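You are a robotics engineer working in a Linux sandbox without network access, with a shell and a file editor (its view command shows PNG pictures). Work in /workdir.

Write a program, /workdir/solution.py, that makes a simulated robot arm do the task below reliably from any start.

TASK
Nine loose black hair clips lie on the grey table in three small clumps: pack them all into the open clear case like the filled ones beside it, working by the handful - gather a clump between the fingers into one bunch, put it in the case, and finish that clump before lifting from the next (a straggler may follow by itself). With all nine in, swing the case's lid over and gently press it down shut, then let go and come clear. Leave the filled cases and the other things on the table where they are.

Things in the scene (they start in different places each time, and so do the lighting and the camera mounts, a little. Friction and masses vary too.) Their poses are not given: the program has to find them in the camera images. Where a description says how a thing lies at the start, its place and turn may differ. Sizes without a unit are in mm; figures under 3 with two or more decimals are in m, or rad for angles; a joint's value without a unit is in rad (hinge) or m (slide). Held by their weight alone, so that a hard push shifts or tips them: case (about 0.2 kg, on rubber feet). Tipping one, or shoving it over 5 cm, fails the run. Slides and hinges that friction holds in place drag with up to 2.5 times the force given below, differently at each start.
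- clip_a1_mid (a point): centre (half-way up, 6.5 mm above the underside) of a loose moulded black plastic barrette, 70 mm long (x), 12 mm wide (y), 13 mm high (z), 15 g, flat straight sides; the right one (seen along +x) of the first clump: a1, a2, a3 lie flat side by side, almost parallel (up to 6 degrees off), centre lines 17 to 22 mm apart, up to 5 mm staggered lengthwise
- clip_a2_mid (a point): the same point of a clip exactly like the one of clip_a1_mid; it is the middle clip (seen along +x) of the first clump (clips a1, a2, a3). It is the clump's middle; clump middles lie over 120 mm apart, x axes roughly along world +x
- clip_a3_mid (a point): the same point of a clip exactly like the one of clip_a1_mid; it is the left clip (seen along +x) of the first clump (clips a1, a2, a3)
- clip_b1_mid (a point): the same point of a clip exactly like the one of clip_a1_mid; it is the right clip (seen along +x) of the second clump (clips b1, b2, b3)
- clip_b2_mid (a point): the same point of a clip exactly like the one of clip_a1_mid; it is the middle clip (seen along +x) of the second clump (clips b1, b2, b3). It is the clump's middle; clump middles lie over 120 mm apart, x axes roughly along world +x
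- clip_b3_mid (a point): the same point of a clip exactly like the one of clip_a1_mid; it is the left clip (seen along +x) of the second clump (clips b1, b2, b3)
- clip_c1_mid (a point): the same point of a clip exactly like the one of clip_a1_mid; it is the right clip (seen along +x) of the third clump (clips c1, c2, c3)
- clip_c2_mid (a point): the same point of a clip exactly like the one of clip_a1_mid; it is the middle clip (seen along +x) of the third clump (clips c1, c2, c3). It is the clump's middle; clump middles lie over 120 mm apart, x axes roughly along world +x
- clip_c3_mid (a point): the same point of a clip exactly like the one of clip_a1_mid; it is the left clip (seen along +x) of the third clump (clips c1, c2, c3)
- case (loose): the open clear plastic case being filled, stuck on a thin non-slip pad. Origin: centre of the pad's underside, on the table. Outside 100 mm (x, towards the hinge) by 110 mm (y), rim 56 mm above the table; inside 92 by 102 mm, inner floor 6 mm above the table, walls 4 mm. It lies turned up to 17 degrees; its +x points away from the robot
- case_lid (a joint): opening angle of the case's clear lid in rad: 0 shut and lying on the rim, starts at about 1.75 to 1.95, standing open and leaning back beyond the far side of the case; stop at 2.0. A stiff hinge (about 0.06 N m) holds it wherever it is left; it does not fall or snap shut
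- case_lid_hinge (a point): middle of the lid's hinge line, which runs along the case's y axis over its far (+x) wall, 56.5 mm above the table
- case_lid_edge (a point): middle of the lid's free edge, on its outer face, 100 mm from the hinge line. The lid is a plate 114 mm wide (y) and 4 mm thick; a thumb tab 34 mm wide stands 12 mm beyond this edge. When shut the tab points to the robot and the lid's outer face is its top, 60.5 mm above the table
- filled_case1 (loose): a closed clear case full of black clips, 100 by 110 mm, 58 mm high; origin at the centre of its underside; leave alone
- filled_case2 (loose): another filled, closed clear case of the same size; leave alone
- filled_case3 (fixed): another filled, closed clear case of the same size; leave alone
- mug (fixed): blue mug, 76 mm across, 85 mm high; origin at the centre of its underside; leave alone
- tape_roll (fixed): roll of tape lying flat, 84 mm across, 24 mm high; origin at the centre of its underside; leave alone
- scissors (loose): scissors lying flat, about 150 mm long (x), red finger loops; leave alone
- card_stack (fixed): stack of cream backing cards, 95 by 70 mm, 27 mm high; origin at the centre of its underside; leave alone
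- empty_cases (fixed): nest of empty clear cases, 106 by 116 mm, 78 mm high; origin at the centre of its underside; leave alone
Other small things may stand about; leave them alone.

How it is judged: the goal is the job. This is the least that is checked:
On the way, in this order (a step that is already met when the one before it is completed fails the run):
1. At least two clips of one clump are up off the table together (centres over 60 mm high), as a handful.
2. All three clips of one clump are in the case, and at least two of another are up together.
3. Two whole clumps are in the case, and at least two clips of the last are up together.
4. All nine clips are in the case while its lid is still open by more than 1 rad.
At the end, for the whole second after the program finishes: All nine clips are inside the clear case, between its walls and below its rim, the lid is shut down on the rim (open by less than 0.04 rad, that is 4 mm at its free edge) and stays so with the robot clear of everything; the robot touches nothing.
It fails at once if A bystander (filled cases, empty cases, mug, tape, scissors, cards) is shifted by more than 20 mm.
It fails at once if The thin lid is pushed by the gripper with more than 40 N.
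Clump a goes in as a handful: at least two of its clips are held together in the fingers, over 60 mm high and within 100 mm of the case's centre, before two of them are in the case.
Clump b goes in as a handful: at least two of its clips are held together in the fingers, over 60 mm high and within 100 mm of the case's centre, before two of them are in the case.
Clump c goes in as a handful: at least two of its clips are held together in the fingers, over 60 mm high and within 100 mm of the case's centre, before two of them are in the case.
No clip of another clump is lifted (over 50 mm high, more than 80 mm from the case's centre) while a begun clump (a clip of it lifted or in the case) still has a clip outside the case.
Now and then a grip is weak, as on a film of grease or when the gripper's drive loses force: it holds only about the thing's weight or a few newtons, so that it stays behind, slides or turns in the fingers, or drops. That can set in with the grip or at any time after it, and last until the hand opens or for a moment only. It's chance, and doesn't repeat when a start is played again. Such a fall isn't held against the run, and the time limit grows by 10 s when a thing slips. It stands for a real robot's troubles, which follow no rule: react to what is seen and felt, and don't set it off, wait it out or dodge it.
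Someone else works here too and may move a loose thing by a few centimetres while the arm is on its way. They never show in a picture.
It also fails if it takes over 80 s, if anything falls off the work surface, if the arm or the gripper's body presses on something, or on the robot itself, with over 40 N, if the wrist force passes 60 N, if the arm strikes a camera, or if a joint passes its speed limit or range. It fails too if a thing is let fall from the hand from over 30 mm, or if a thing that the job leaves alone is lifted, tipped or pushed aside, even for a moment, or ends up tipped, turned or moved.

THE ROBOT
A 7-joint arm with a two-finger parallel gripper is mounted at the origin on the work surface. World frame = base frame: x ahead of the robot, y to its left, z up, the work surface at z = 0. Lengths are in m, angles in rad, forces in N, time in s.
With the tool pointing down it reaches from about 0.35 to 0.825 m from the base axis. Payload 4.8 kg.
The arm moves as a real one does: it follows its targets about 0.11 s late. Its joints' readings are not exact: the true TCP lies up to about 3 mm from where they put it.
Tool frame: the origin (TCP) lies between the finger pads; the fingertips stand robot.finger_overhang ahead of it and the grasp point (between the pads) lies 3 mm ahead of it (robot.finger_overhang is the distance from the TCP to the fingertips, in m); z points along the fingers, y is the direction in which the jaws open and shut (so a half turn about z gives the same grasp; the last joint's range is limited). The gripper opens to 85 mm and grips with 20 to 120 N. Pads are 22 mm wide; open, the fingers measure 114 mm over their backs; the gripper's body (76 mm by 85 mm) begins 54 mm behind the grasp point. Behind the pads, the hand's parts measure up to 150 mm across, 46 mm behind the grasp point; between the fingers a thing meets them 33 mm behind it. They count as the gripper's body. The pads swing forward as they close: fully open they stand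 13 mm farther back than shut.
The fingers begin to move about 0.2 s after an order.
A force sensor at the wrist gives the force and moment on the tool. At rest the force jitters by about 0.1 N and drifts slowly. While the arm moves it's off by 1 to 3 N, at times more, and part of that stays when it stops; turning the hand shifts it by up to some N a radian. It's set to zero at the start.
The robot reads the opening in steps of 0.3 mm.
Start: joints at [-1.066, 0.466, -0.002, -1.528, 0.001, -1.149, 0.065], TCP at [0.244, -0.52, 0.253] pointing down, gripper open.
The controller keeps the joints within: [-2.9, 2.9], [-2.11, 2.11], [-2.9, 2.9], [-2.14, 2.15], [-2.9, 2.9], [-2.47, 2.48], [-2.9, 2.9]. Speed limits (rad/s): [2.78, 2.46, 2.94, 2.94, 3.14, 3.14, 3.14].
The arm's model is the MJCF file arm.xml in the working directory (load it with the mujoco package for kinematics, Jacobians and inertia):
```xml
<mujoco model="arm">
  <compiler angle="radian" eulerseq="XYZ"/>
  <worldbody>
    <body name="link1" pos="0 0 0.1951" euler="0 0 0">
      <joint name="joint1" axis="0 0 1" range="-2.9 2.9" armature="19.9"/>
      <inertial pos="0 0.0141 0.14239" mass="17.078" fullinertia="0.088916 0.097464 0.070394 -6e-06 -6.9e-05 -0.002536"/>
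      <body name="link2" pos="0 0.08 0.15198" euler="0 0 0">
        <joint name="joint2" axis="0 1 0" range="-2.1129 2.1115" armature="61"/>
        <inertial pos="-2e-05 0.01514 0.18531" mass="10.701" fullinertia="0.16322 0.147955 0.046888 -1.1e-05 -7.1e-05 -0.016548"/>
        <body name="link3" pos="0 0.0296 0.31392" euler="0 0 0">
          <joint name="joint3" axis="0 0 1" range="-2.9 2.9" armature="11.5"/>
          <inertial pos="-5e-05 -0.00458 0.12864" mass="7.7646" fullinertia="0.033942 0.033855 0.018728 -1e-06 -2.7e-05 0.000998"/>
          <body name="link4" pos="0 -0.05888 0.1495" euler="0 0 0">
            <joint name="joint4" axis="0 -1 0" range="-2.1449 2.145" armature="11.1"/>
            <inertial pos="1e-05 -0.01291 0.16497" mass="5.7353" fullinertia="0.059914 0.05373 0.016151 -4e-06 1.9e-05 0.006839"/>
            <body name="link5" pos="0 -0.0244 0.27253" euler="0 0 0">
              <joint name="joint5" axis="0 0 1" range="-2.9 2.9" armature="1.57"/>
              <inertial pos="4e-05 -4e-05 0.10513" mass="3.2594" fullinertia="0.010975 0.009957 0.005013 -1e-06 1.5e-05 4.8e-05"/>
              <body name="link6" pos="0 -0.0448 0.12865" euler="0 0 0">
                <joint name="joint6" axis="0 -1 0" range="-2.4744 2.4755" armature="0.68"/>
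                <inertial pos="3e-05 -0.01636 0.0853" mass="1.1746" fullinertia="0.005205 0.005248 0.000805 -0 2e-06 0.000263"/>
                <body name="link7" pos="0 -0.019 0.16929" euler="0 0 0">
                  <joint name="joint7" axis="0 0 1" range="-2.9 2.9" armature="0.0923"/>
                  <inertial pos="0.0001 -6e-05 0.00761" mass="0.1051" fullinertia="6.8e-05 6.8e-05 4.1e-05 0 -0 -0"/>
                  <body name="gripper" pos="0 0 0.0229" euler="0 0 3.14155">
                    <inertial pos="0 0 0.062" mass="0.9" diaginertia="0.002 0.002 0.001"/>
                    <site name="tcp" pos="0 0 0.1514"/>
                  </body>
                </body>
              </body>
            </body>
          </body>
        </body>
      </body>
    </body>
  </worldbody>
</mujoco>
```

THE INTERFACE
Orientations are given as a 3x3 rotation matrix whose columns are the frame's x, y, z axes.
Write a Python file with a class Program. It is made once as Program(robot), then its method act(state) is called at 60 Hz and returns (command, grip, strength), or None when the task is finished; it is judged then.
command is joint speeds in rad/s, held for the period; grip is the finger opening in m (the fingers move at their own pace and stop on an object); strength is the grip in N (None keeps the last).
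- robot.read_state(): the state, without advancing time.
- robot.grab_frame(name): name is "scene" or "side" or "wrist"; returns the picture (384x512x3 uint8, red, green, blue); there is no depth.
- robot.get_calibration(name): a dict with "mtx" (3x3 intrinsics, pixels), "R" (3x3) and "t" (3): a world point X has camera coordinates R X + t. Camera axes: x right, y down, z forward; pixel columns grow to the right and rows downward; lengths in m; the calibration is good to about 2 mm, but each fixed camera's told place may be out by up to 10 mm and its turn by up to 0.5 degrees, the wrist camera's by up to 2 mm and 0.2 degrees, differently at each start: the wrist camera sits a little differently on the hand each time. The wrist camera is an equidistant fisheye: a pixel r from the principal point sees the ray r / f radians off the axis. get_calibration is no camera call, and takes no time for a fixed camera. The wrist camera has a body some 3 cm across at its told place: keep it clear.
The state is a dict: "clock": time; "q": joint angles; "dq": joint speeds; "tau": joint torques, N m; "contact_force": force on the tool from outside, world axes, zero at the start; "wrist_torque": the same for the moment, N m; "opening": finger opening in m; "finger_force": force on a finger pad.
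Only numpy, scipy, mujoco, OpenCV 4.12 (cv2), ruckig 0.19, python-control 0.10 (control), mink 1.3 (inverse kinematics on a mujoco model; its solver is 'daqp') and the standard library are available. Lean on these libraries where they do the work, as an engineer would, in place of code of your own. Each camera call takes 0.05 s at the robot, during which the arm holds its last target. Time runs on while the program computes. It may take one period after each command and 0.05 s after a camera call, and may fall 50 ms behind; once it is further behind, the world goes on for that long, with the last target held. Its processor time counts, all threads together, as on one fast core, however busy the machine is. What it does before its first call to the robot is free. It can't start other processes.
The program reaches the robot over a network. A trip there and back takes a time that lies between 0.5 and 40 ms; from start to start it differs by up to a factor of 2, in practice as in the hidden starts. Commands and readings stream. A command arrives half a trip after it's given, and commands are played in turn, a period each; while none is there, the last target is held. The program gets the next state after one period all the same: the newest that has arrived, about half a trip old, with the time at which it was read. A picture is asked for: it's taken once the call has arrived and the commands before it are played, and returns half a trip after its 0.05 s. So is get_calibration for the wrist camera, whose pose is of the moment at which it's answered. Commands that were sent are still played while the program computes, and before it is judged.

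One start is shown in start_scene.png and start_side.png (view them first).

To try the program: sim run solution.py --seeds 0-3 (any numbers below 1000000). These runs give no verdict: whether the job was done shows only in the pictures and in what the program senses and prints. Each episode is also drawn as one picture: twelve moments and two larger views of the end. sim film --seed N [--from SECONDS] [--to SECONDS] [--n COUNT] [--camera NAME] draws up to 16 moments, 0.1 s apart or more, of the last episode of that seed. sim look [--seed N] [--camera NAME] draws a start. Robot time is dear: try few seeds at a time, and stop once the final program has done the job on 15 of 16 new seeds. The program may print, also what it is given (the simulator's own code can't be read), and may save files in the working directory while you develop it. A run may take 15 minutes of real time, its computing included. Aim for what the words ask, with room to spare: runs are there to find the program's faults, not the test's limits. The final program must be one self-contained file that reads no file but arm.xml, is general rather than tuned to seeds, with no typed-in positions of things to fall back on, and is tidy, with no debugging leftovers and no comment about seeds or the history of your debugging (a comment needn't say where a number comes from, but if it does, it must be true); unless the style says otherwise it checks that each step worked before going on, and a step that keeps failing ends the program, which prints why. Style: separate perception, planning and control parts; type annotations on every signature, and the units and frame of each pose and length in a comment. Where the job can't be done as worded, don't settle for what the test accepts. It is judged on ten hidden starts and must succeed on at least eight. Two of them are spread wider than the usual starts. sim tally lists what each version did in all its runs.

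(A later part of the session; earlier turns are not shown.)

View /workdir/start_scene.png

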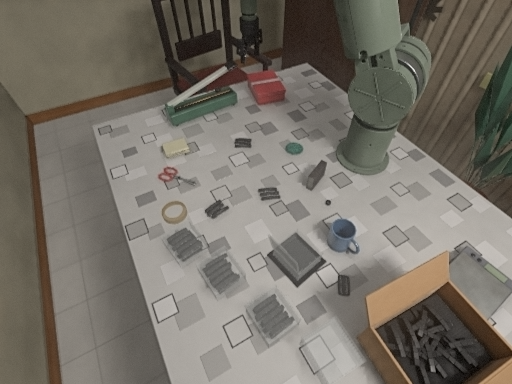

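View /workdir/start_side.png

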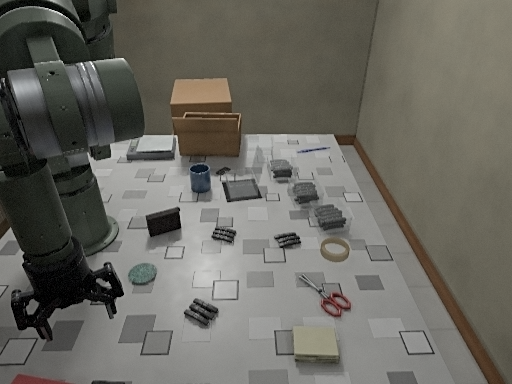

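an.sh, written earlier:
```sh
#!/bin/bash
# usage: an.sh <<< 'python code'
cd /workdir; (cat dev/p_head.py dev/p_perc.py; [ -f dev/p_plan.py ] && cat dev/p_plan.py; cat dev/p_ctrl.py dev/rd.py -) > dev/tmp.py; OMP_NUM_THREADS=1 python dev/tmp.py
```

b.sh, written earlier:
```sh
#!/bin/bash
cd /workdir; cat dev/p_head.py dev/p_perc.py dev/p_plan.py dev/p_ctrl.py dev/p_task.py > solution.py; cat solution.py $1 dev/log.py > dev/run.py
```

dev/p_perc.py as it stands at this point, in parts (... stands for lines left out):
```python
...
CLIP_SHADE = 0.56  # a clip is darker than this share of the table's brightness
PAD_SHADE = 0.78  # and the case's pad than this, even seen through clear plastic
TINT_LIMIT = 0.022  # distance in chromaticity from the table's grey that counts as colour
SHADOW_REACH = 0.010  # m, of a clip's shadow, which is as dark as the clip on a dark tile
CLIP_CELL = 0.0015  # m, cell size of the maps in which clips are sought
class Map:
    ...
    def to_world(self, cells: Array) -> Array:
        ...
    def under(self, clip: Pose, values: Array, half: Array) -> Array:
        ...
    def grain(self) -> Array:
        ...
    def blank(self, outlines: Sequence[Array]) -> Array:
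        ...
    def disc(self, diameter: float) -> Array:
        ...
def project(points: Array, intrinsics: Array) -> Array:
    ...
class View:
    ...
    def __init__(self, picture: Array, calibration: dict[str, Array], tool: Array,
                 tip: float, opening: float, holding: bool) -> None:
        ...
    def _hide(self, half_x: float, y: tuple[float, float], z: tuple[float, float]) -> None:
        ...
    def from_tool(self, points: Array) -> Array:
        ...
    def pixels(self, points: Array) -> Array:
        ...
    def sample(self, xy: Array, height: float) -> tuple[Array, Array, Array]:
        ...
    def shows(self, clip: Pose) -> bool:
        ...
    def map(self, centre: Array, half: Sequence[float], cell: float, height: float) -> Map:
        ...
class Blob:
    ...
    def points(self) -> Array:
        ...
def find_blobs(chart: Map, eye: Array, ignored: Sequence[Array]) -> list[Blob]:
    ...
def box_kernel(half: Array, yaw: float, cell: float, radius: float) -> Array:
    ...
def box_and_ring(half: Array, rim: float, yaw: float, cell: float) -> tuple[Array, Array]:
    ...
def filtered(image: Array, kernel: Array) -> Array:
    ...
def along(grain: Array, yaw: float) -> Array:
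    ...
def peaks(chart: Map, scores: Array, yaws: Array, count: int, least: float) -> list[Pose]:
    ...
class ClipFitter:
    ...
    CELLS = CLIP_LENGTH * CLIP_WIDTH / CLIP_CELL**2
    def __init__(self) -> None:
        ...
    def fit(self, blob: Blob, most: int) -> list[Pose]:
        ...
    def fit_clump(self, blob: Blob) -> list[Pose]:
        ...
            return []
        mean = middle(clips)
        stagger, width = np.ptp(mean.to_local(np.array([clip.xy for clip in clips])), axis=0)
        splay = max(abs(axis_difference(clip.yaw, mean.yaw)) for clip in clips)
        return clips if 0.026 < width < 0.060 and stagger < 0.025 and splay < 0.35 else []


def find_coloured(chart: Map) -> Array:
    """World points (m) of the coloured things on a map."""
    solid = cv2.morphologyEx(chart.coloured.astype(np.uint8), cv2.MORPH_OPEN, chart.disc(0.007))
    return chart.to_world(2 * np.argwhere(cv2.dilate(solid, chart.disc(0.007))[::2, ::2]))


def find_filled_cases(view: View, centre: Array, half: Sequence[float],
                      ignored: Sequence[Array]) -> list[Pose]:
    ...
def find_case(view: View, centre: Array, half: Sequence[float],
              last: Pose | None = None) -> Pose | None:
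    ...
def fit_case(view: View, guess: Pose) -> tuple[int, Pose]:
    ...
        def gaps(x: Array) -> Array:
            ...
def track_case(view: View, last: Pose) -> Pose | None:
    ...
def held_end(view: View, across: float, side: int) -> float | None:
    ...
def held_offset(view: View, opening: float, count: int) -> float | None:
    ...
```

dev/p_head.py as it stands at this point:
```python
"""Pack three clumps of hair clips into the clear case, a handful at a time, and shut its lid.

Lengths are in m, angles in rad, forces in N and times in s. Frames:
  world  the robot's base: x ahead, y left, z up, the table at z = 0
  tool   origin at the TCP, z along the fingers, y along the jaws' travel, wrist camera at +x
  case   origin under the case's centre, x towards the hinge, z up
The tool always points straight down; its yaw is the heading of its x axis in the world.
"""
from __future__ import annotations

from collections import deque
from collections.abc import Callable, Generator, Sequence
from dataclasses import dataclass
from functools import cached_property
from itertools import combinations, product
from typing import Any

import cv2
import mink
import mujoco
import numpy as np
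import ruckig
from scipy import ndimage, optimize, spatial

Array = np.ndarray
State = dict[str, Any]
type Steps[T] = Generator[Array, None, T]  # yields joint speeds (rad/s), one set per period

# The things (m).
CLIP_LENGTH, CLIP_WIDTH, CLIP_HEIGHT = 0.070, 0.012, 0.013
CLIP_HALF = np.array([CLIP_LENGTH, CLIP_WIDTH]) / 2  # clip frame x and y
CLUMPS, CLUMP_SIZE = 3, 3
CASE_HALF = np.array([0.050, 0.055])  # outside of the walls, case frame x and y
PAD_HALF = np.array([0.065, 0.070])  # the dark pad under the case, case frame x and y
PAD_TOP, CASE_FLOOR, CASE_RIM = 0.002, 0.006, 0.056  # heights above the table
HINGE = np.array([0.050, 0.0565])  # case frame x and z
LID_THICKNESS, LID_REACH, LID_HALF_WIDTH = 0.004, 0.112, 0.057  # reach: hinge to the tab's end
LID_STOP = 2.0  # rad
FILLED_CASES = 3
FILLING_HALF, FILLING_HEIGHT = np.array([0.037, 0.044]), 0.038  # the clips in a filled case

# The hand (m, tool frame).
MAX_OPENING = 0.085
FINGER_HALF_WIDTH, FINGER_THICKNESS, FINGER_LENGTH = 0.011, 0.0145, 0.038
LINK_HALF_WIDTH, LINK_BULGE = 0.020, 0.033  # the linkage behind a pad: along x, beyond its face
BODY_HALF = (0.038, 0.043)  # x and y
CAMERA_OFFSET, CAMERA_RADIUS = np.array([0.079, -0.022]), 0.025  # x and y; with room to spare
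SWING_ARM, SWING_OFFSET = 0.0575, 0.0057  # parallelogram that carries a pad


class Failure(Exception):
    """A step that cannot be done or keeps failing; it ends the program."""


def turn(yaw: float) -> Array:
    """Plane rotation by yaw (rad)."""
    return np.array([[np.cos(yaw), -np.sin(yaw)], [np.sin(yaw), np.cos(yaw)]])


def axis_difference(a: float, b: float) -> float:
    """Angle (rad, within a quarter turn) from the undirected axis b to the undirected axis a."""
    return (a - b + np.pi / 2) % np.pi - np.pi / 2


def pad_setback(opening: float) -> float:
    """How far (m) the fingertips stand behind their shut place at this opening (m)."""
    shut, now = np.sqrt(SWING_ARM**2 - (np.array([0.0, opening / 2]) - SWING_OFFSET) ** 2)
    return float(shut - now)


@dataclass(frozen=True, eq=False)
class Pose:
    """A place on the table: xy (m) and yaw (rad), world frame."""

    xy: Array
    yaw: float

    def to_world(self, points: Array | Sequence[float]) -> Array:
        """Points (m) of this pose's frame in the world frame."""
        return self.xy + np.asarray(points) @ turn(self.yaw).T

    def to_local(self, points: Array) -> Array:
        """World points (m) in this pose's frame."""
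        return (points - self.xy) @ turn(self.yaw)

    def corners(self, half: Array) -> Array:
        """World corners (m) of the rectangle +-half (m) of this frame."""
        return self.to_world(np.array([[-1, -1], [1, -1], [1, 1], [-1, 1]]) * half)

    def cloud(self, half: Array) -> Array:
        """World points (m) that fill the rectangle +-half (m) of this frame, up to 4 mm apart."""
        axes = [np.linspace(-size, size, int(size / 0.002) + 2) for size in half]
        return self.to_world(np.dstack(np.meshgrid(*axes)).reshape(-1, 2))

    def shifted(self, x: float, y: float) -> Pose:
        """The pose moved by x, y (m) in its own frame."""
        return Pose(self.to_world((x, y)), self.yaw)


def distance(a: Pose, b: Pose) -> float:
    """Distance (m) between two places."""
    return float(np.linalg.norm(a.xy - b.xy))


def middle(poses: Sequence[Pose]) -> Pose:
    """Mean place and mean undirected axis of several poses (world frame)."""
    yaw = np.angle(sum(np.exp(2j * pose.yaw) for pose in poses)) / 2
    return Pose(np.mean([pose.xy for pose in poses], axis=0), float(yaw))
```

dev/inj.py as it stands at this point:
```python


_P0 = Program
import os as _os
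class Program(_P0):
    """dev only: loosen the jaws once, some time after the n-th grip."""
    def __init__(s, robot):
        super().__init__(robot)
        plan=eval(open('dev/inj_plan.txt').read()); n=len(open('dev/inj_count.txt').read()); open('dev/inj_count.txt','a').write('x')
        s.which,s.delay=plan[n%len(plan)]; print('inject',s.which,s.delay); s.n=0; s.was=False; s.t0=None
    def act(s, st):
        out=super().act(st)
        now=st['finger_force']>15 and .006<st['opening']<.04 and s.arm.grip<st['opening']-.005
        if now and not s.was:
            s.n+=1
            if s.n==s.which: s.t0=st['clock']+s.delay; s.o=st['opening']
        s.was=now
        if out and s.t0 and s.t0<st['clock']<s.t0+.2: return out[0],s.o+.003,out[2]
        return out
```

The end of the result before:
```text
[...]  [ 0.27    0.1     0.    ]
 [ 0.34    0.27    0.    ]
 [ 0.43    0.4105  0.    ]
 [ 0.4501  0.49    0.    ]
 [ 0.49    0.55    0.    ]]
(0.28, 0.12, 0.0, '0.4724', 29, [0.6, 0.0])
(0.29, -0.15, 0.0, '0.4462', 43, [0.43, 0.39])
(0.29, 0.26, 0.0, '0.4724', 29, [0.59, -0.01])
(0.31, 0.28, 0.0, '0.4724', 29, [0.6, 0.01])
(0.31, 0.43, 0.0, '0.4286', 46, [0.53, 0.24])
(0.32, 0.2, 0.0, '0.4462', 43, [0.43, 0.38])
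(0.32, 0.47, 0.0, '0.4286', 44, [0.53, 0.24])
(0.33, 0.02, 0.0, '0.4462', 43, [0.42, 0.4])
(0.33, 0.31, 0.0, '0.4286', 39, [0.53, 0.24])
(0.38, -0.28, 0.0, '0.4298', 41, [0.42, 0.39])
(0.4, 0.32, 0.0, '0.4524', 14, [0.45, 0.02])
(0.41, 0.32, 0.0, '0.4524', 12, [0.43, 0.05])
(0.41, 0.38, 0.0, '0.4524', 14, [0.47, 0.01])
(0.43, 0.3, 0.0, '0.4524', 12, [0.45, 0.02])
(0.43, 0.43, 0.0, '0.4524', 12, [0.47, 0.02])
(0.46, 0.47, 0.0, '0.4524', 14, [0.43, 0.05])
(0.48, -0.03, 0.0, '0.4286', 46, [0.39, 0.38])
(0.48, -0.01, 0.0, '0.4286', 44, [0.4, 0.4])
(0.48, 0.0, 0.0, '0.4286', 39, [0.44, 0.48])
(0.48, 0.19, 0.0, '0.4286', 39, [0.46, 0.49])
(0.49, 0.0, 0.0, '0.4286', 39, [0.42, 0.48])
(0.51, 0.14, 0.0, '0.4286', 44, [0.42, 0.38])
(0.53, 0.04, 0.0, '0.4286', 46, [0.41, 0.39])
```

```bash
cd /workdir && grep -n "SHADOW_REACH\|def under\|grey_opening" dev/p_perc.py; cat dev/p_task.py
```

```text
6:SHADOW_REACH = 0.010  # m, of a clip's shadow, which is as dark as the clip on a dark tile
24:    def under(self, clip: Pose, values: Array, half: Array) -> Array:
233:        corners = np.vstack([clip.corners(CLIP_HALF + SHADOW_REACH) for clip in clips])
298:        rise = ndimage.gaussian_filter1d(ndimage.grey_opening(grey, (1, 7)), 2.0, axis=1, order=1)
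# ---------------------------------------------------------------------------- task

# Heights (m) of the shut fingertips above the table.
GRASP_HEIGHT, HOVER_HEIGHT, CARRY_HEIGHT = 0.0015, 0.080, 0.085
OVER_LID_HEIGHT, SEARCH_HEIGHT, SURVEY_HEIGHT = 0.190, 0.250, 0.420
RELEASE_HEIGHT = 0.003  # m, of the clips above what they are laid on
TOUCH_SPEED = 0.004  # m/s: the arm is heavy and stiff, so it must meet things slowly
SURVEY_PLACES = ((0.59, -0.06), (0.50, 0.16), (0.52, -0.28))  # TCP xy (m, world)
WORKSPACE_CENTRE, WORKSPACE_HALF = np.array([0.58, 0.0]), (0.30, 0.50)  # m, world xy
ENTRY = (0.0, -0.15)  # m, case frame: beside the case, where a handful waits for a look


class Slip(Exception):
    """Clips have left the fingers or shifted in them."""


class Packer:
    """The job, step by step."""

    def __init__(self, arm: Arm, fitter: ClipFitter) -> None:
        self.arm, self.fitter = arm, fitter
        self.overhang: float = arm.robot.finger_overhang  # m, TCP to shut fingertips
        self.table: float | None = None  # the table's z (m) by the joints' readings, once felt
        self.case: Pose  # world frame
        self.waiting: list[list[Pose]] = []  # clumps not yet begun, world frame
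        self.filled: list[Pose] = []  # the filled cases, world frame
        self.clutter = np.empty((0, 2))  # world points (m) of other dark or coloured things
        self.blocked: list[Grasp] = []  # grasps that ran into something
        self.loose: list[Pose] = []  # the begun clump's clips on the table, world frame
        self.outside = 0  # how many of the begun clump's clips are not in the case
        self.layers = 0  # clumps in the case
        self.tidy = True  # no clip has fallen into the case
        self.held_opening = 0.0  # m, the jaws' opening when they closed on the clips
        self.held_height = 0.0  # m, the shut fingertips above the held clips' undersides
        self.regrasped = False  # the begun clump was put back once for sitting askew

    def run(self) -> Steps[None]:
        """Do the whole job."""
        yield from self.survey()
        while self.waiting:
            self.waiting.sort(key=lambda clump: distance(middle(clump), self.case))
            yield from self.pack(self.waiting.pop(0))
            self.layers += 1
        yield from self.shut_lid()
        self.report("all clips are packed and the lid is shut")

    def report(self, message: str) -> None:
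        """Print a line of progress."""
        print(f"{self.arm.state['clock']:5.1f} s: {message}")

    # Places.

    def level(self, height: float) -> float:
        """The TCP's z (m, world) with the shut fingertips at a height (m) above the table."""
        return (self.table or 0.0) + height + self.overhang

    def at_height(self, height: float) -> Array:
        """The present stance with the shut fingertips at a height (m) above the table."""
        stance = self.arm.stance
        stance[2] = self.level(height)
        return stance

    def stance_over(self, pose: Pose, height: float, yaws: Sequence[float]) -> Array:
        """A stance at a height (m) over pose (world) from which the hand can go down to it."""
        points = np.array([[*pose.xy, self.level(h)] for h in (height, -0.006)])
        return np.r_[points[0], self.arm.kinematics.attitude(points, yaws, self.arm.stance)]

    def over_case(self) -> bool:
        """Whether the hand is above or inside the case."""
        return gap(self.arm.stance[None, :2], self.case, CASE_HALF) < 0

    def planner(self) -> GraspPlanner:
        """A grasp planner for the table as last seen."""
        low = np.vstack([self.clutter, *map(clouds, self.waiting)])
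        return GraspPlanner(self.case, self.filled, low, self.blocked)

    # Looking.

    def look_from(self, xy: Sequence[float], height: float, yaw: float) -> Steps[View]:
        """Rise to a height (m) over xy (m, world) and take a picture at a tool yaw (rad)."""
        point = np.array([*xy, self.level(height)])
        if self.arm.stance[2] < self.level(OVER_LID_HEIGHT):
            yield from self.arm.move(self.at_height(OVER_LID_HEIGHT + 0.03), blend=0.04)
        attitude = self.arm.kinematics.attitude(point[None], [yaw], self.arm.stance)
        yield from self.arm.move(np.r_[point, attitude], speed=0.6)
        return (yield from self.arm.look())

    def survey(self) -> Steps[None]:
        """Find the case, the clumps and the things to be left alone from high above."""
        case, views, things = None, [], []
        clumps: list[tuple[float, list[Pose]]] = []  # shade and clips
        for place in SURVEY_PLACES:
            view = yield from self.look_from(place, SURVEY_HEIGHT, 0.0)
            views.append(view)
            case = case or find_case(view, WORKSPACE_CENTRE, WORKSPACE_HALF)
            chart = view.map(WORKSPACE_CENTRE, WORKSPACE_HALF, CLIP_CELL, CLIP_HEIGHT / 2)
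            things.append(find_coloured(chart))
            for blob in find_blobs(chart, view.eye, [case.corners(PAD_HALF + 0.004)] if case else []):
                things.append(blob.points[::3])
                clips = self.fitter.fit_clump(blob)
                if clips and all(distance(middle(clips), middle(c)) > 0.06 for _, c in clumps):
                    clumps.append((blob.shade, clips))
            if case and len(clumps) >= CLUMPS:
                break
        else:
            raise Failure(f"found {len(clumps)} clumps and {'a' if case else 'no'} case")
        clumps.sort(key=lambda clump: clump[0])  # whatever else passes for a clump is paler
        self.case, self.waiting = case, [clips for _, clips in clumps[:CLUMPS]]
        known = [(case, PAD_HALF + 0.006)] + [(middle(c), np.full(2, 0.046)) for c in self.waiting]
        self.filled = find_filled_cases(views[0], WORKSPACE_CENTRE, WORKSPACE_HALF,
                                        [pose.corners(half) for pose, half in known])
        self.clutter = np.vstack(things)
        for pose, half in known:
            self.clutter = self.clutter[(np.abs(pose.to_local(self.clutter)) > half).any(1)]
        self.report(f"case at {case.xy.round(3)}, clumps at "
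                    + ", ".join(str(middle(clump).xy.round(3)) for clump in self.waiting))

    def update_case(self, view: View) -> float:
        """Take the case's pose from a picture; returns how far (m) it was off."""
        case = track_case(view, self.case)
        if case is None:
            raise Failure("lost sight of the case")
        error, self.case = distance(case, self.case), case
        return error

    def clips_in(self, view: View, centre: Array, radius: float) -> list[Pose]:
        """The begun clump's clips (world) within about radius (m) of centre (m, world xy)."""
        ignored = [self.case.corners(PAD_HALF + 0.003)]
        ignored += [np.vstack([clip.corners(CLIP_HALF + 0.005) for clip in clump])
                    for clump in self.waiting]
        ignored += [other.corners(CASE_HALF) for other in self.filled]
        clutter = spatial.KDTree(np.vstack([self.clutter, self.case.xy]))
        ranked = []
        chart = view.map(centre, (radius + 0.05,) * 2, CLIP_CELL, CLIP_HEIGHT / 2)
        for blob in find_blobs(chart, view.eye, ignored):
            if blob.shade > 0.5 or np.mean(clutter.query(blob.points)[0] < 0.012) > 0.5:
                continue
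            # A third clip in one patch may be just the shadow between two.
            ranked += [(index > 1, float(np.linalg.norm(clip.xy - centre)), clip)
                       for index, clip in enumerate(self.fitter.fit(blob, self.outside))]
        ranked.sort(key=lambda entry: entry[:2])
        return [clip for _, offset, clip in ranked if offset < radius][:self.outside]

    def search(self, places: Sequence[Array]) -> Steps[None]:
        """Find the begun clump's clips, which were lost near these places (m, world xy)."""
        centre, yaw = np.mean(places, axis=0), self.arm.stance[3]
        radius = 0.15 + float(np.linalg.norm(places[0] - centre))
        self.loose = []
        for xy, height, heading, reach in (
                (Pose(centre, yaw).to_world((-0.04, 0)), SEARCH_HEIGHT, yaw, radius),
                (SURVEY_PLACES[0], SURVEY_HEIGHT, 0.0, radius + 0.15)):
            view = yield from self.look_from(xy, height, heading)
            self.case = track_case(view, self.case) or self.case
            self.loose = max(self.loose, self.clips_in(view, centre, reach), key=len)
            if len(self.loose) == self.outside:
                return
        missing = self.outside - len(self.loose)
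        if gap(np.array(places), self.case, CASE_HALF) > 0.03:
            raise Failure(f"cannot find {missing} of the clips")
        self.report(f"{missing} of the clips fell over the case and are not on the table")
        self.outside, self.tidy = len(self.loose), False

    # Clips.

    def pack(self, clump: list[Pose]) -> Steps[None]:
        """Bring one clump (world frame) into the case, all of it in one handful."""
        self.loose, self.outside, self.regrasped = clump, CLUMP_SIZE, False
        for _ in range(8):
            grasp = yield from self.aim()
            if grasp is not None and (yield from self.pick(grasp)):
                try:
                    if not self.loose and grasp.offset == 0:
                        yield from self.deliver(len(grasp.clips))
                    else:
                        yield from self.regroup(grasp, middle(clump))
                except Slip as slip:
                    self.report(str(slip))
                    yield from self.recover(grasp)
            if not self.outside:
                return
        raise Failure("a clump does not get into the case, however often it is tried")

    def aim(self) -> Steps[Grasp | None]:
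        """Hover over the best grasp and confirm it in a close picture; None if none is left."""
        searched = False
        for _ in range(5):
            planner = self.planner()
            grasp = planner.best_grasp(self.loose)
            pose = grasp.pose if grasp else middle(self.loose)
            yaws = planner.yaws(pose)
            if not yaws:
                break
            self.arm.grip = grasp.opening if grasp else MAX_OPENING
            yield from self.travel(self.stance_over(pose, HOVER_HEIGHT, yaws))
            view = yield from self.arm.look()
            seen = self.clips_in(view, pose.xy, 0.10)
            seen += [clip for clip in self.loose
                     if (not view.shows(clip) or distance(clip, pose) > 0.095)
                     and all(distance(clip, other) > 0.010 for other in seen)]
            if len(seen) >= self.outside:
                self.loose = seen[:self.outside]
                grasp = planner.best_grasp(self.loose)
            elif not searched:
                searched = True
                yield from self.search([pose.xy])
                if not self.outside:
                    return None
                continue
            if (grasp and distance(grasp.pose, pose) < 0.015
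                    and abs(axis_difference(grasp.pose.yaw, pose.yaw)) < 0.25):
                return grasp
        raise Failure("the clips lie where the fingers find no room")

    def travel(self, goal: Array, until: Callable[[], bool] | None = None) -> Steps[bool]:
        """Move to a stance, out by the case's side and over the lid if it is in the way.

        True if cut short by the condition.
        """
        start, over = self.arm.stance, self.level(OVER_LID_HEIGHT)
        route = []
        if start[2] < over and self.over_case():
            start = self.case_stances(0.0)[0]
            route.append((start, 0.04))
        if self.planner().passes_lid(start[:2], goal[:2], max(self.arm.grip, self.arm.opening)):
            route += [(np.r_[start[:2], max(start[2], over), start[3:]], 0.015),
                      (np.r_[goal[:2], over, goal[3:]], 0.015)]
        for stance, blend in [*route, (goal, 0.0)]:
            if (yield from self.arm.move(stance, blend=blend, until=until)):
                return True
        return False

    def pick(self, grasp: Grasp) -> Steps[bool]:
        """Gather the clips and hold them on the table; False, back at hover, if that failed."""
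        if not (yield from self.come_down(grasp)):
            self.report("the hand landed on something")
            self.blocked.append(grasp)
            yield from self.arm.move(self.at_height(HOVER_HEIGHT), speed=0.2)
            return False
        yield from self.arm.set_jaws(0.0, speed=0.08)
        count, self.held_opening = len(grasp.clips), self.arm.opening
        self.held_height = self.arm.tcp[2] - self.level(0.0)
        if (abs(self.held_opening - count * CLIP_WIDTH) < 0.004
                and self.arm.state["finger_force"] > 0.5 * self.arm.strength):
            self.loose = [clip for clip in self.loose if clip not in grasp.clips]
            return True
        self.report(f"poor grip on {count} clips: jaws at {self.held_opening * 1000:.0f} mm, "
                    f"{self.arm.state['finger_force']:.0f} N")
        yield from self.let_go(HOVER_HEIGHT)
        return False

    def come_down(self, grasp: Grasp) -> Steps[bool]:
        """Lower the open jaws about the clips; False if the hand landed on something."""
        self.arm.grip = grasp.opening
        tight = grasp.opening < MAX_OPENING or grasp.clearance < 0.008
        speed = 1.5 * TOUCH_SPEED if tight else 0.018
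        # The open fingertips are still above the clips here, and the linkage above the cases.
        stance = self.at_height(0.021 - pad_setback(grasp.opening))
        stance[:2] = grasp.pose.xy
        stance[3] += axis_difference(grasp.pose.yaw, stance[3])
        yield from self.arm.move(stance, speed=0.1 if tight else 0.13)
        if tight:
            yield from self.arm.settle()
        if self.table is None:
            low = self.level(0.008 - pad_setback(grasp.opening))
            if (yield from self.arm.sink(low, speed, 4.0)) is not None:
                return False
            yield from self.feel_table()
        return (yield from self.arm.sink(self.level(GRASP_HEIGHT), speed, 4.0)) is None

    def feel_table(self) -> Steps[None]:
        """Learn the table's height, then rise to just above grasp height.

        The pads swing down as the jaws close, and they press no harder than their drive allows.
        """
        opening = self.arm.grip
        yield from self.arm.settle()
        for _ in range(3):
            if (yield from self.arm.set_jaws(0.042, 0.025, until=self.arm.force_rise(2.0))):
                break
            felt = self.arm.tcp[2] - pad_setback(self.arm.opening)  # no table above this
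            yield from self.arm.set_jaws(opening, 0.1)
            yield from self.arm.sink(felt + pad_setback(opening) + 0.001, TOUCH_SPEED, 4.0)
        else:
            raise Failure("the table is not felt where it should be")
        self.table = self.arm.tcp[2] - self.overhang + pad_setback(self.arm.opening)
        self.report(f"the table is felt at z = {self.table * 1000:.1f} mm")
        self.arm.grip = opening
        yield from self.arm.move(self.at_height(GRASP_HEIGHT + 0.003), speed=0.05)
        yield from self.arm.settle()

    def let_go(self, height: float) -> Steps[None]:
        """Open the jaws a little and rise to a height (m)."""
        yield from self.arm.set_jaws(min(self.arm.opening + RELEASE_GAP, MAX_OPENING), speed=0.1)
        yield from self.arm.move(self.at_height(height), speed=0.15)

    def slipping(self) -> bool:
        """Whether the jaws have closed further since they took the clips."""
        return self.arm.opening < self.held_opening - 0.005

    def carry(self, goal: Array, speed: float = 0.5, blend: float = 0.0) -> Steps[None]:
        """Move to a stance with clips in the hand, watching the grip."""
        if (yield from self.arm.move(goal, speed, blend, self.slipping)):
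            raise Slip("clips slipped from the fingers")

    def carry_to(self, goal: Array) -> Steps[None]:
        """Lift the held clips and take them to a stance, watching the grip."""
        yield from self.carry(self.at_height(CARRY_HEIGHT), speed=0.25, blend=0.02)
        if (yield from self.travel(goal, self.slipping)):
            raise Slip("clips slipped from the fingers")

    def case_stances(self, offset: float) -> Array:
        """Stances beside, above and inside the case for a bunch at tool x = offset (m).

        The camera faces the robot, because on the far side it would strike the lid.
        """
        release = CASE_FLOOR + self.layers * CLIP_HEIGHT + self.held_height + RELEASE_HEIGHT
        points = np.array([[*self.case.to_world(xy), self.level(height)] for xy, height in (
            (ENTRY, CARRY_HEIGHT), ((offset, 0), CARRY_HEIGHT), ((offset, 0), release))])
        attitude = self.arm.kinematics.attitude
        inside = attitude(points[1:], [self.case.yaw + np.pi], self.arm.stance)
        beside = attitude(points[:1], inside[0] + np.linspace(-0.6, 0.6, 7), np.r_[points[0], inside])
        return np.hstack([points, [beside, inside, inside]])

    def deliver(self, count: int) -> Steps[None]:
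        """Carry the count held clips to the case and lay them on the pile."""
        yield from self.carry_to(self.case_stances(0.0)[0])
        view = yield from self.arm.look(holding=True)
        self.case = track_case(view, self.case) or self.case
        offset = held_offset(view, self.arm.opening, count)
        if offset is None and not self.regrasped:
            self.regrasped = True
            raise Slip("the clips do not sit right in the fingers")
        for _ in range(3):
            yield from self.carry(self.case_stances(offset or 0.0)[1], speed=0.3)
            if self.update_case((yield from self.arm.look(holding=True))) < 0.008:
                break
        else:
            raise Failure("the case does not stay put")
        yield from self.lay_in_case(self.case_stances(offset or 0.0)[2])
        self.outside = 0
        self.report(f"clump {self.layers + 1} is in the case")

    def lay_in_case(self, stance: Array) -> Steps[None]:
        """Lower the held clips to a stance in the case, or onto what is in the way, and let go."""
        near = stance.copy()
        near[2] += 0.006 if self.tidy else 0.017
        yield from self.carry(near, speed=0.09)
        yield from self.arm.wait(0.1)
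        if (yield from self.arm.sink(stance[2], TOUCH_SPEED, 3.0)) is not None:
            self.report("the clips met the pile early")
            self.tidy = False
        yield from self.let_go(CARRY_HEIGHT)

    def regroup(self, grasp: Grasp, home: Pose) -> Steps[None]:
        """Lay the held clips beside the loose ones, or else in the clear near home (world)."""
        planner, count = self.planner(), len(grasp.clips)
        near = Pose(0.7 * home.xy + 0.3 * self.case.to_world(ENTRY), grasp.pose.yaw)
        spot = planner.spot_beside(self.loose, count) or planner.clear_spot(near, self.loose)
        if spot is None:
            raise Failure("there is no room to gather the clips")
        self.report(f"moving {count} of the clips to {spot.xy.round(3)}")
        offset = Pose(self.arm.tcp[:2], self.arm.stance[3]).to_local(grasp.pose.to_world((-grasp.offset, 0)))[0]
        goal = self.stance_over(spot, CARRY_HEIGHT, planner.yaws(spot))
        goal[:2] = Pose(spot.xy, goal[3]).to_world((-offset, 0))
        yield from self.carry_to(goal)
        yield from self.carry(self.at_height(self.held_height + 0.012), speed=0.12)
        yield from self.arm.sink(self.level(self.held_height + RELEASE_HEIGHT), 0.015, 3.0)
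        yield from self.let_go(HOVER_HEIGHT)
        self.loose += side_by_side(spot, count)

    def recover(self, grasp: Grasp) -> Steps[None]:
        """After a slip: put down what is still held and find all the clips again."""
        places = [self.arm.tcp[:2]]
        yield from self.arm.halt()
        yield from self.arm.set_jaws(0.0, speed=1.0)
        if self.arm.opening > CLIP_WIDTH / 2:
            self.held_opening = 0.0
            if self.over_case():
                self.tidy = False
                if self.arm.stance[2] > self.level(CASE_RIM + 0.01):
                    yield from self.arm.move(self.case_stances(0.0)[1], speed=0.3)
                yield from self.lay_in_case(self.case_stances(0.0)[2])
            else:
                low = self.level(CLIP_HEIGHT + 0.006)
                if np.linalg.norm(self.arm.stance[:2] - grasp.pose.xy) > 0.02:
                    yaws = self.planner().yaws(grasp.pose)
                    yield from self.arm.move(self.at_height(CARRY_HEIGHT), speed=0.25)
                    yield from self.travel(self.stance_over(grasp.pose, CARRY_HEIGHT, yaws))
                yield from self.arm.move(np.r_[self.arm.stance[:2], low, self.arm.stance[3:]], 0.12)
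                yield from self.let_go(HOVER_HEIGHT)
                places.append(grasp.pose.xy)
        yield from self.search(places)

    # The lid.

    def shut_lid(self) -> Steps[None]:
        """Swing the lid over with the shut fingertips, press it onto the rim and come clear."""
        path = lid_path()
        shut = HINGE[1] + LID_THICKNESS  # m above the table
        for _ in range(3):
            self.arm.grip = 0.0
            yield from self.arm.move(self.at_height(OVER_LID_HEIGHT))
            self.update_case((yield from self.arm.look()))
            points = np.array([[*self.case.to_world((x, 0)), self.level(z)]
                               for x, z in [(path[0, 0], OVER_LID_HEIGHT), *path]])
            attitude = self.arm.kinematics.attitude(points, [self.case.yaw + np.pi], self.arm.stance)
            yield from self.arm.move(np.r_[points[0], attitude], blend=0.015)
            yield from self.arm.move(np.r_[points[1], attitude], speed=0.2, blend=0.004)
            baseline = self.arm.state["contact_force"]

            def blocked() -> bool:
                """Whether the lid resists by far more than its hinge does."""
                return bool(np.linalg.norm(self.arm.state["contact_force"] - baseline) > 10.0)

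            for point in points[2:-1]:
                if (yield from self.arm.move(np.r_[point, attitude], 0.07, 0.009, blocked)):
                    break
            else:
                yield from self.arm.move(np.r_[points[-1], attitude], 0.05, until=blocked)
            contact = self.arm.tcp[2] if blocked() else None
            contact = contact or (yield from self.arm.sink(self.level(shut + 0.004), 0.015, 5.0))
            contact = contact or (yield from self.arm.sink(self.level(shut - 0.004), TOUCH_SPEED, 5.0))
            yield from self.arm.move(self.at_height(OVER_LID_HEIGHT), speed=0.3)
            if contact is None:
                self.report("the fingers missed the lid")
                continue
            gap = contact - self.level(shut)
            self.report(f"the lid came to rest {gap * 1000:.1f} mm above its shut height")
            if gap < 0.002:
                yield from self.arm.settle()
                return
        raise Failure("the lid does not shut")


class Program:
    """Runs the job one control period at a time."""

    def __init__(self, robot: Any) -> None:
        fitter, kinematics = ClipFitter(), Kinematics()
        self.arm = Arm(robot, kinematics)
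        self.steps = self._job(Packer(self.arm, fitter))

    def _job(self, packer: Packer) -> Steps[None]:
        """The job; if a step keeps failing, say why and stop."""
        try:
            yield from packer.run()
        except Failure as failure:
            packer.report(f"giving up: {failure}")
            yield from self.arm.halt()

    def act(self, state: State) -> tuple[Array, float, float] | None:
        """Joint speeds (rad/s), jaw opening (m) and grip (N) for one period; None when done."""
        self.arm.state = state
        speeds = next(self.steps, None)
        return None if speeds is None else (speeds, float(self.arm.grip), self.arm.strength)
```

```bash
cd /workdir && python - <<'E'
exec(open('dev/ed.py').read())
s=open('dev/p_perc.py').read()
s=sub(s,"def find_coloured",'''def find_clips(view: View, fitter: ClipFitter, centre: Array, radius: float, most: int,
               ignored: Sequence[Array], clutter: Array) -> list[Pose]:
    """The likeliest clips, up to most, within radius (m) of centre; all in the world frame.

    ignored: sets of points (m) whose hulls are left out; clutter: points (m) of other things.
    """
    chart = view.map(centre, (radius + 0.05,) * 2, CLIP_CELL, CLIP_HEIGHT / 2)
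    grain, others = chart.grain(), spatial.KDTree(clutter)
    ranked = []
    for blob in find_blobs(chart, view.eye, ignored):
        if np.mean(others.query(blob.points)[0] < 0.012) > 0.5:
            continue
        for index, clip in enumerate(fitter.fit(blob, most)):
            offset = float(np.linalg.norm(clip.xy - centre))
            shade = np.median(chart.under(clip, chart.shade, CLIP_HALF - 0.002))
            edges = chart.under(clip, along(grain, clip.yaw), CLIP_HALF + (0, 0.002)).mean()
            # Shadows are paler and softer than clips; one between two clips is fitted last.
            if offset < radius and (shade < 0.46 or edges > 0.25):
                ranked.append((shade + 0.03 * index + 0.5 * offset, clip))
    return [clip for _, clip in sorted(ranked, key=lambda entry: entry[0])[:most]]


def emptier_side(view: View, case: Pose) -> int:
    """Which side of the case's inside (sign of its y axis) has fewer clips."""
    strips = [case.shifted(0, side * 0.032).cloud(np.array([0.035, 0.012])) for side in (-1, 1)]
    grey = view.sample(np.array(strips), CASE_FLOOR + CLIP_HEIGHT)[0].mean(1)
    return 1 if grey[1] > grey[0] else -1


def find_coloured''')
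open('dev/p_perc.py','w').write(s)

s=open('dev/p_task.py').read()
s=sub(s,"    def over_case(",'''    def case_route(self, places: Sequence[tuple[float, float, float]]) -> Array:
        """Stances, all at one attitude, with the shut fingertips at places (m, case frame).

        The camera faces the robot, because on the far side it would strike the lid.
        """
        points = np.array([[*self.case.to_world((x, y)), self.level(z)] for x, y, z in places])
        attitude = self.arm.kinematics.attitude(points, [self.case.yaw + np.pi], self.arm.stance)
        return np.hstack([points, np.tile(attitude, (len(points), 1))])

    def case_stances(self, offset: float) -> Array:
        """Stances beside, above and inside the case for a bunch at tool x = offset (m)."""
        release = CASE_FLOOR + self.layers * CLIP_HEIGHT + self.held_height + RELEASE_HEIGHT
        above, inside = self.case_route([(offset, 0, CARRY_HEIGHT), (offset, 0, release)])
        entry = np.r_[self.case.to_world(ENTRY), above[2]]
        yaws = above[3] + np.linspace(-0.6, 0.6, 7)
        return np.array([np.r_[entry, self.arm.kinematics.attitude(entry[None], yaws, above)],
                         above, inside])

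    def over_case(''')
i=s.rindex("    def case_stances("); s=s[:i]+s[s.index("    def deliver(",i):]
s=between(s,"    def update_case(","    def search(",'''    def check_case(self, holding: bool) -> Steps[float]:
        """Take the case's pose from above it, from higher up if need be; how far (m) it was off."""
        for _ in range(2):
            if case := track_case((yield from self.arm.look(holding)), self.case):
                error, self.case = distance(case, self.case), case
                return error
            yield from self.arm.move(self.arm.stance + (0, 0, 0.1, 0, 0))
        raise Failure("lost sight of the case")

    def clips_in(self, view: View, centre: Array, radius: float) -> list[Pose]:
        """The begun clump's clips (world) within radius (m) of centre (m, world xy)."""
        case = track_case(view, self.case)
        self.case = case or self.case
        ignored = [self.case.corners(PAD_HALF + (0.003 if case else 0.04)),
                   self.case.shifted(0, 0.25).corners(np.array([0.25, 0.18]))]  # never carried there
        ignored += [other.corners(CASE_HALF) for other in self.filled]
        ignored += [np.vstack([clip.corners(CLIP_HALF + 0.005) for clip in clump])
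                    for clump in self.waiting]
        return find_clips(view, self.fitter, centre, radius, self.outside, ignored, self.clutter)

''')
s=sub(s,"            self.case = track_case(view, self.case) or self.case\n            self.loose = max","            self.loose = max")
s=sub(s,"self.update_case((yield from self.arm.look(holding=True))) < 0.008","(yield from self.check_case(holding=True)) < 0.008")
s=sub(s,"                grasp = planner.best_grasp(self.loose)\n            elif","                grasp = self.planner().best_grasp(self.loose)\n            elif")
s=sub(s,"if grasp is not None and (yield from self.pick(grasp)):","if grasp and (grasp := (yield from self.pick(grasp))):")
s=sub(s,"if not self.loose and grasp.offset == 0:","if len(grasp.clips) == self.outside and grasp.offset == 0:")
s=sub(s,"self.loose, self.outside, self.regrasped = clump, CLUMP_SIZE, False","self.loose, self.outside = clump, CLUMP_SIZE\n        self.regrasped, self.poor_grips = False, 0")
s=sub(s,"        self.regrasped = False  #","        self.poor_grips = 0  # on the begun clump\n        self.regrasped = False  #")
s=between(s,"    def pick(","    def come_down",'''    def pick(self, grasp: Grasp) -> Steps[Grasp | None]:
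        """Gather the clips and hold them on the table: the grasp made, or None, back at hover."""
        if not (yield from self.come_down(grasp)):
            self.report("the hand landed on something")
            self.blocked.append(grasp)
            yield from self.arm.move(self.at_height(HOVER_HEIGHT), speed=0.2)
            return None
        yield from self.arm.set_jaws(0.0, speed=0.08)
        self.held_opening = self.arm.opening
        self.held_height = self.arm.tcp[2] - self.level(0.0)
        count = round(self.held_opening / CLIP_WIDTH)
        # Fewer clips than were seen are accepted on a second try: a shadow had passed for one.
        expected = count == len(grasp.clips) or (self.poor_grips and 0 < count < len(grasp.clips))
        if expected and abs(self.held_opening - count * CLIP_WIDTH) < 0.004 and not self.slipping():
            self.loose = [clip for clip in self.loose if clip not in grasp.clips]
            return replace(grasp, clips=grasp.clips[:count])
        self.poor_grips += 1
        self.report(f"poor grip on {len(grasp.clips)} clips: jaws at "
                    f"{self.held_opening * 1000:.0f} mm, {self.arm.state['finger_force']:.0f} N")
        yield from self.let_go(HOVER_HEIGHT)
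        return None

''')
s=sub(s,"tight = grasp.opening < MAX_OPENING or grasp.clearance < 0.008","tight = (grasp.opening < MAX_OPENING or grasp.clearance < 0.008\n                 or distance(grasp.pose, self.case) < 0.17)")
s=between(s,'        """Whether the jaws have closed further',"    def carry(",'''        """Whether the grip has gone slack or the jaws have closed further on the clips."""
        return bool(self.arm.opening < self.held_opening - 0.005
                    or self.arm.state["finger_force"] < 0.4 * self.arm.strength)

''')
s=s.replace('Slip("clips slipped from the fingers")','Slip("the grip gave way")')
s=sub(s,"self.lay_in_case(self.case_stances(offset or 0.0)[2])","self.lay_in_case(offset or 0.0, count)")
s=between(s,"    def lay_in_case","    def regroup",'''    def lay_in_case(self, offset: float, count: int) -> Steps[None]:
        """Lower count clips held at tool x = offset (m) onto the pile, and let go."""
        stance = self.case_stances(offset)[2]
        release = stance[2]
        # Clips that fell in may lie across the pile, and those of this clump on top of them.
        stance[2] += 0.006 if self.tidy else 0.016 + (count < CLUMP_SIZE) * CLIP_HEIGHT
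        stance[2] = min(stance[2], self.arm.stance[2])
        yield from self.arm.move(stance, speed=0.09)
        yield from self.arm.wait(0.1)
        if self.slipping():
            self.tidy = False
        if (yield from self.arm.sink(release, TOUCH_SPEED, 3.0)) is not None:
            self.report("the clips met the pile early")
            self.tidy = False
        yield from self.let_go(CARRY_HEIGHT)

''')
s=sub(s,'''        offset = Pose(self.arm.tcp[:2], self.arm.stance[3]).to_local(grasp.pose.to_world((-grasp.offset, 0)))[0]
''','''        hand = Pose(self.arm.tcp[:2], self.arm.stance[3])
        offset = hand.to_local(grasp.pose.to_world((-grasp.offset, 0)))[0]  # m, tool x of the clips
''')
s=between(s,"        if self.arm.opening > CLIP_WIDTH / 2:","        yield from self.search(places)",'''        held = round(self.arm.opening / CLIP_WIDTH)
        if held and self.over_case():
            self.tidy = False
            yield from self.arm.move(self.case_stances(0.0)[1], speed=0.3)
            yield from self.lay_in_case(0.0, held)
        elif held:
            if np.linalg.norm(self.arm.stance[:2] - grasp.pose.xy) > 0.02:
                yaws = self.planner().yaws(grasp.pose)
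                yield from self.arm.move(self.at_height(CARRY_HEIGHT), speed=0.25)
                yield from self.travel(self.stance_over(grasp.pose, CARRY_HEIGHT, yaws))
            yield from self.arm.move(self.at_height(CLIP_HEIGHT + 0.005), speed=0.12)
            yield from self.let_go(HOVER_HEIGHT)
            places.append(grasp.pose.xy)
''')
s=between(s,"    # The lid.","class Program",'''    def level_pile(self) -> Steps[None]:
        """Sweep the fingertips across under the rim, so that clips lying too high drop aside."""
        self.report("levelling the pile")
        self.arm.grip = 0.0
        side = emptier_side((yield from self.arm.look()), self.case)
        start, end = self.case_route([(0, -side * 0.031, CASE_RIM + 0.007),
                                      (0, side * 0.014, CASE_RIM - 0.007)])
        yield from self.arm.move(np.r_[start[:2], self.arm.stance[2], start[3:]], speed=0.2)
        yield from self.arm.move(start, speed=0.15)
        yield from self.arm.sink(end[2], 1.5 * TOUCH_SPEED, 3.0)
        end[2] = self.arm.stance[2]
        yield from self.arm.move(end, speed=0.04, until=self.arm.force_change(5.0))
        yield from self.arm.halt()
        yield from self.arm.move(self.at_height(CARRY_HEIGHT), speed=0.15)

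    # The lid.

    def shut_lid(self) -> Steps[None]:
        """Swing the lid over with the shut fingertips, press it onto the rim and come clear."""
        shut = HINGE[1] + LID_THICKNESS  # m above the table
        for _ in range(3):
            self.arm.grip = 0.0
            yield from self.arm.move(self.at_height(OVER_LID_HEIGHT))
            yield from self.check_case(holding=False)
            contact = yield from self.swing_lid()
            for height, speed in ((shut + 0.004, 0.015), (shut - 0.004, TOUCH_SPEED)):
                if contact is None:
                    contact = yield from self.arm.sink(self.level(height), speed, 5.0)
            yield from self.arm.move(self.at_height(OVER_LID_HEIGHT), speed=0.3)
            if contact is None:
                self.report("the fingers missed the lid")
                continue
            excess = contact - self.level(shut)
            self.report(f"the lid came to rest {excess * 1000:.1f} mm above its shut height")
            if excess < 0.002:
                yield from self.arm.settle()
                return
        raise Failure("the lid does not shut")

    def swing_lid(self) -> Steps[float | None]:
        """Push the lid from behind until nearly shut; the TCP's z (m, world) if it jammed."""
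        path = lid_path()
        above, behind, *arc = self.case_route(
            [(x, 0, z) for x, z in [(path[0, 0], OVER_LID_HEIGHT), *path]])
        yield from self.arm.move(above, blend=0.015)
        yield from self.arm.move(behind, speed=0.2, blend=0.004)
        jammed = self.arm.force_change(10.0)
        for stance in arc:
            speed, blend = (0.05, 0.0) if stance is arc[-1] else (0.07, 0.009)
            if (yield from self.arm.move(stance, speed, blend, jammed)):
                return float(self.arm.tcp[2])
        return None


''')
s=sub(s,"        yield from self.shut_lid()\n","        if not self.tidy:\n            yield from self.level_pile()\n        yield from self.shut_lid()\n")
open('dev/p_task.py','w').write(s)

s=open('dev/p_ctrl.py').read()
s=sub(s,"    def look(",'''    def force_change(self, force: float) -> Callable[[], bool]:
        """A test of whether the force on the tool has changed by force (N), any way, since now."""
        baseline = np.array(self.state["contact_force"])
        return lambda: bool(np.linalg.norm(self.state["contact_force"] - baseline) > force)

    def look(''')
open('dev/p_ctrl.py','w').write(s)
s=open('dev/p_head.py').read().replace("import dataclass","import dataclass, replace"); open('dev/p_head.py','w').write(s)
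s=open('dev/log.py').read()
s=sub(s,"        return out\n","        if out is None: s.arm.robot.grab_frame('wrist'); s.arm.robot.get_calibration('wrist')\n        return out\n"); open('dev/log.py','w').write(s)
E
dev/an.sh <<'E'
lo=[]
for k in recent(12):
    S,T=load(k)
    lo.append(min([x[0]['finger_force'] for x in T if x[3]==0 and .033<x[0]['opening']<.038 and x[2][2]>.04] or [99]))
print(np.round(lo,1))
E
echo "[(1,3.9),(3,4.1),(2,4.0),(2,1.5)]" > dev/inj_plan.txt; : > dev/inj_count.txt; dev/b.sh dev/inj.py; for s in 17 20 21 22; do sim run dev/run.py --seeds $s; done
```

```text
[ 0.   0.   0.   0.   0.   0.   0.   0.  20.3  0.   0.   0. ]
seed 17: ran (58.57 s, 1.62 s of it while the program computed)
  peaks (forces smoothed over 0.04 s; joint_speed as a share of its limit): {'wrist_N': 54.58, 'joint_speed': 0.68}
  printed:
    data/log_0.4150.pkl
    inject 1 3.9
      1.6 s: case at [0.538 0.314], clumps at [ 0.707 -0.104], [ 0.57  -0.054], [ 0.538 -0.152]
      7.0 s: the table is felt at z = 1.7 mm
     14.4 s: the clips met the pile early
     15.5 s: clump 1 is in the case
     29.2 s: clump 2 is in the case
     44.0 s: clump 3 is in the case
     44.0 s: levelling the pile
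     57.0 s: the lid came to rest -0.2 mm above its shut height
     57.2 s: all clips are packed and the lid is shut
seed 17 drawn, picture: /workdir/pics/film_26_17.png
1 run
seed 20: stopped at 40.80 s: the force at the wrist passed 60 N (40.8 s, 1.94 s of it while the program computed)
  peaks (forces smoothed over 0.04 s; joint_speed as a share of its limit): {'wrist_N': 60.86, 'joint_speed': 0.69}; upsets: ['case was moved 26 mm at 12.6 s']
  printed:
    data/log_0.4504.pkl
    inject 3 4.1
      1.6 s: case at [0.501 0.267], clumps at [ 0.515 -0.166], [ 0.658 -0.174], [ 0.532 -0.068]
      9.1 s: the table is felt at z = 1.6 mm
     19.1 s: clump 1 is in the case
     31.4 s: clump 2 is in the case
seed 20 drawn, picture: /workdir/pics/film_27_20.png
1 run
seed 21: ran (54.78 s, 2.02 s of it while the program computed)
  peaks (forces smoothed over 0.04 s; joint_speed as a share of its limit): {'wrist_N': 31.23, 'joint_speed': 0.7}
  printed:
    data/log_0.4308.pkl
    inject 2 4.0
      1.6 s: case at [0.568 0.309], clumps at [ 0.62  -0.232], [0.699 0.023], [ 0.542 -0.122]
      7.2 s: the table is felt at z = 2.1 mm
     16.8 s: clump 1 is in the case
     25.5 s: the clips met the pile early
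     26.5 s: clump 2 is in the case
     40.3 s: clump 3 is in the case
     40.3 s: levelling the pile
     53.2 s: the lid came to rest -0.1 mm above its shut height
     53.4 s: all clips are packed and the lid is shut
seed 21 drawn, picture: /workdir/pics/film_28_21.png
1 run
seed 22: ran (57.48 s, 2.26 s of it while the program computed)
  peaks (forces smoothed over 0.04 s; joint_speed as a share of its limit): {'wrist_N': 30.01, 'joint_speed': 0.71}
  printed:
    data/log_0.4439.pkl
    inject 2 1.5
      1.6 s: case at [0.592 0.189], clumps at [ 0.618 -0.118], [ 0.429 -0.152], [ 0.526 -0.02 ]
      7.3 s: the table is felt at z = 1.6 mm
     16.8 s: clump 1 is in the case
     22.6 s: the grip gave way
     36.3 s: clump 2 is in the case
     48.7 s: clump 3 is in the case
     55.9 s: the lid came to rest 0.4 mm above its shut height
     56.1 s: all clips are packed and the lid is shut
seed 22 drawn, picture: /workdir/pics/film_29_22.png
1 run
```

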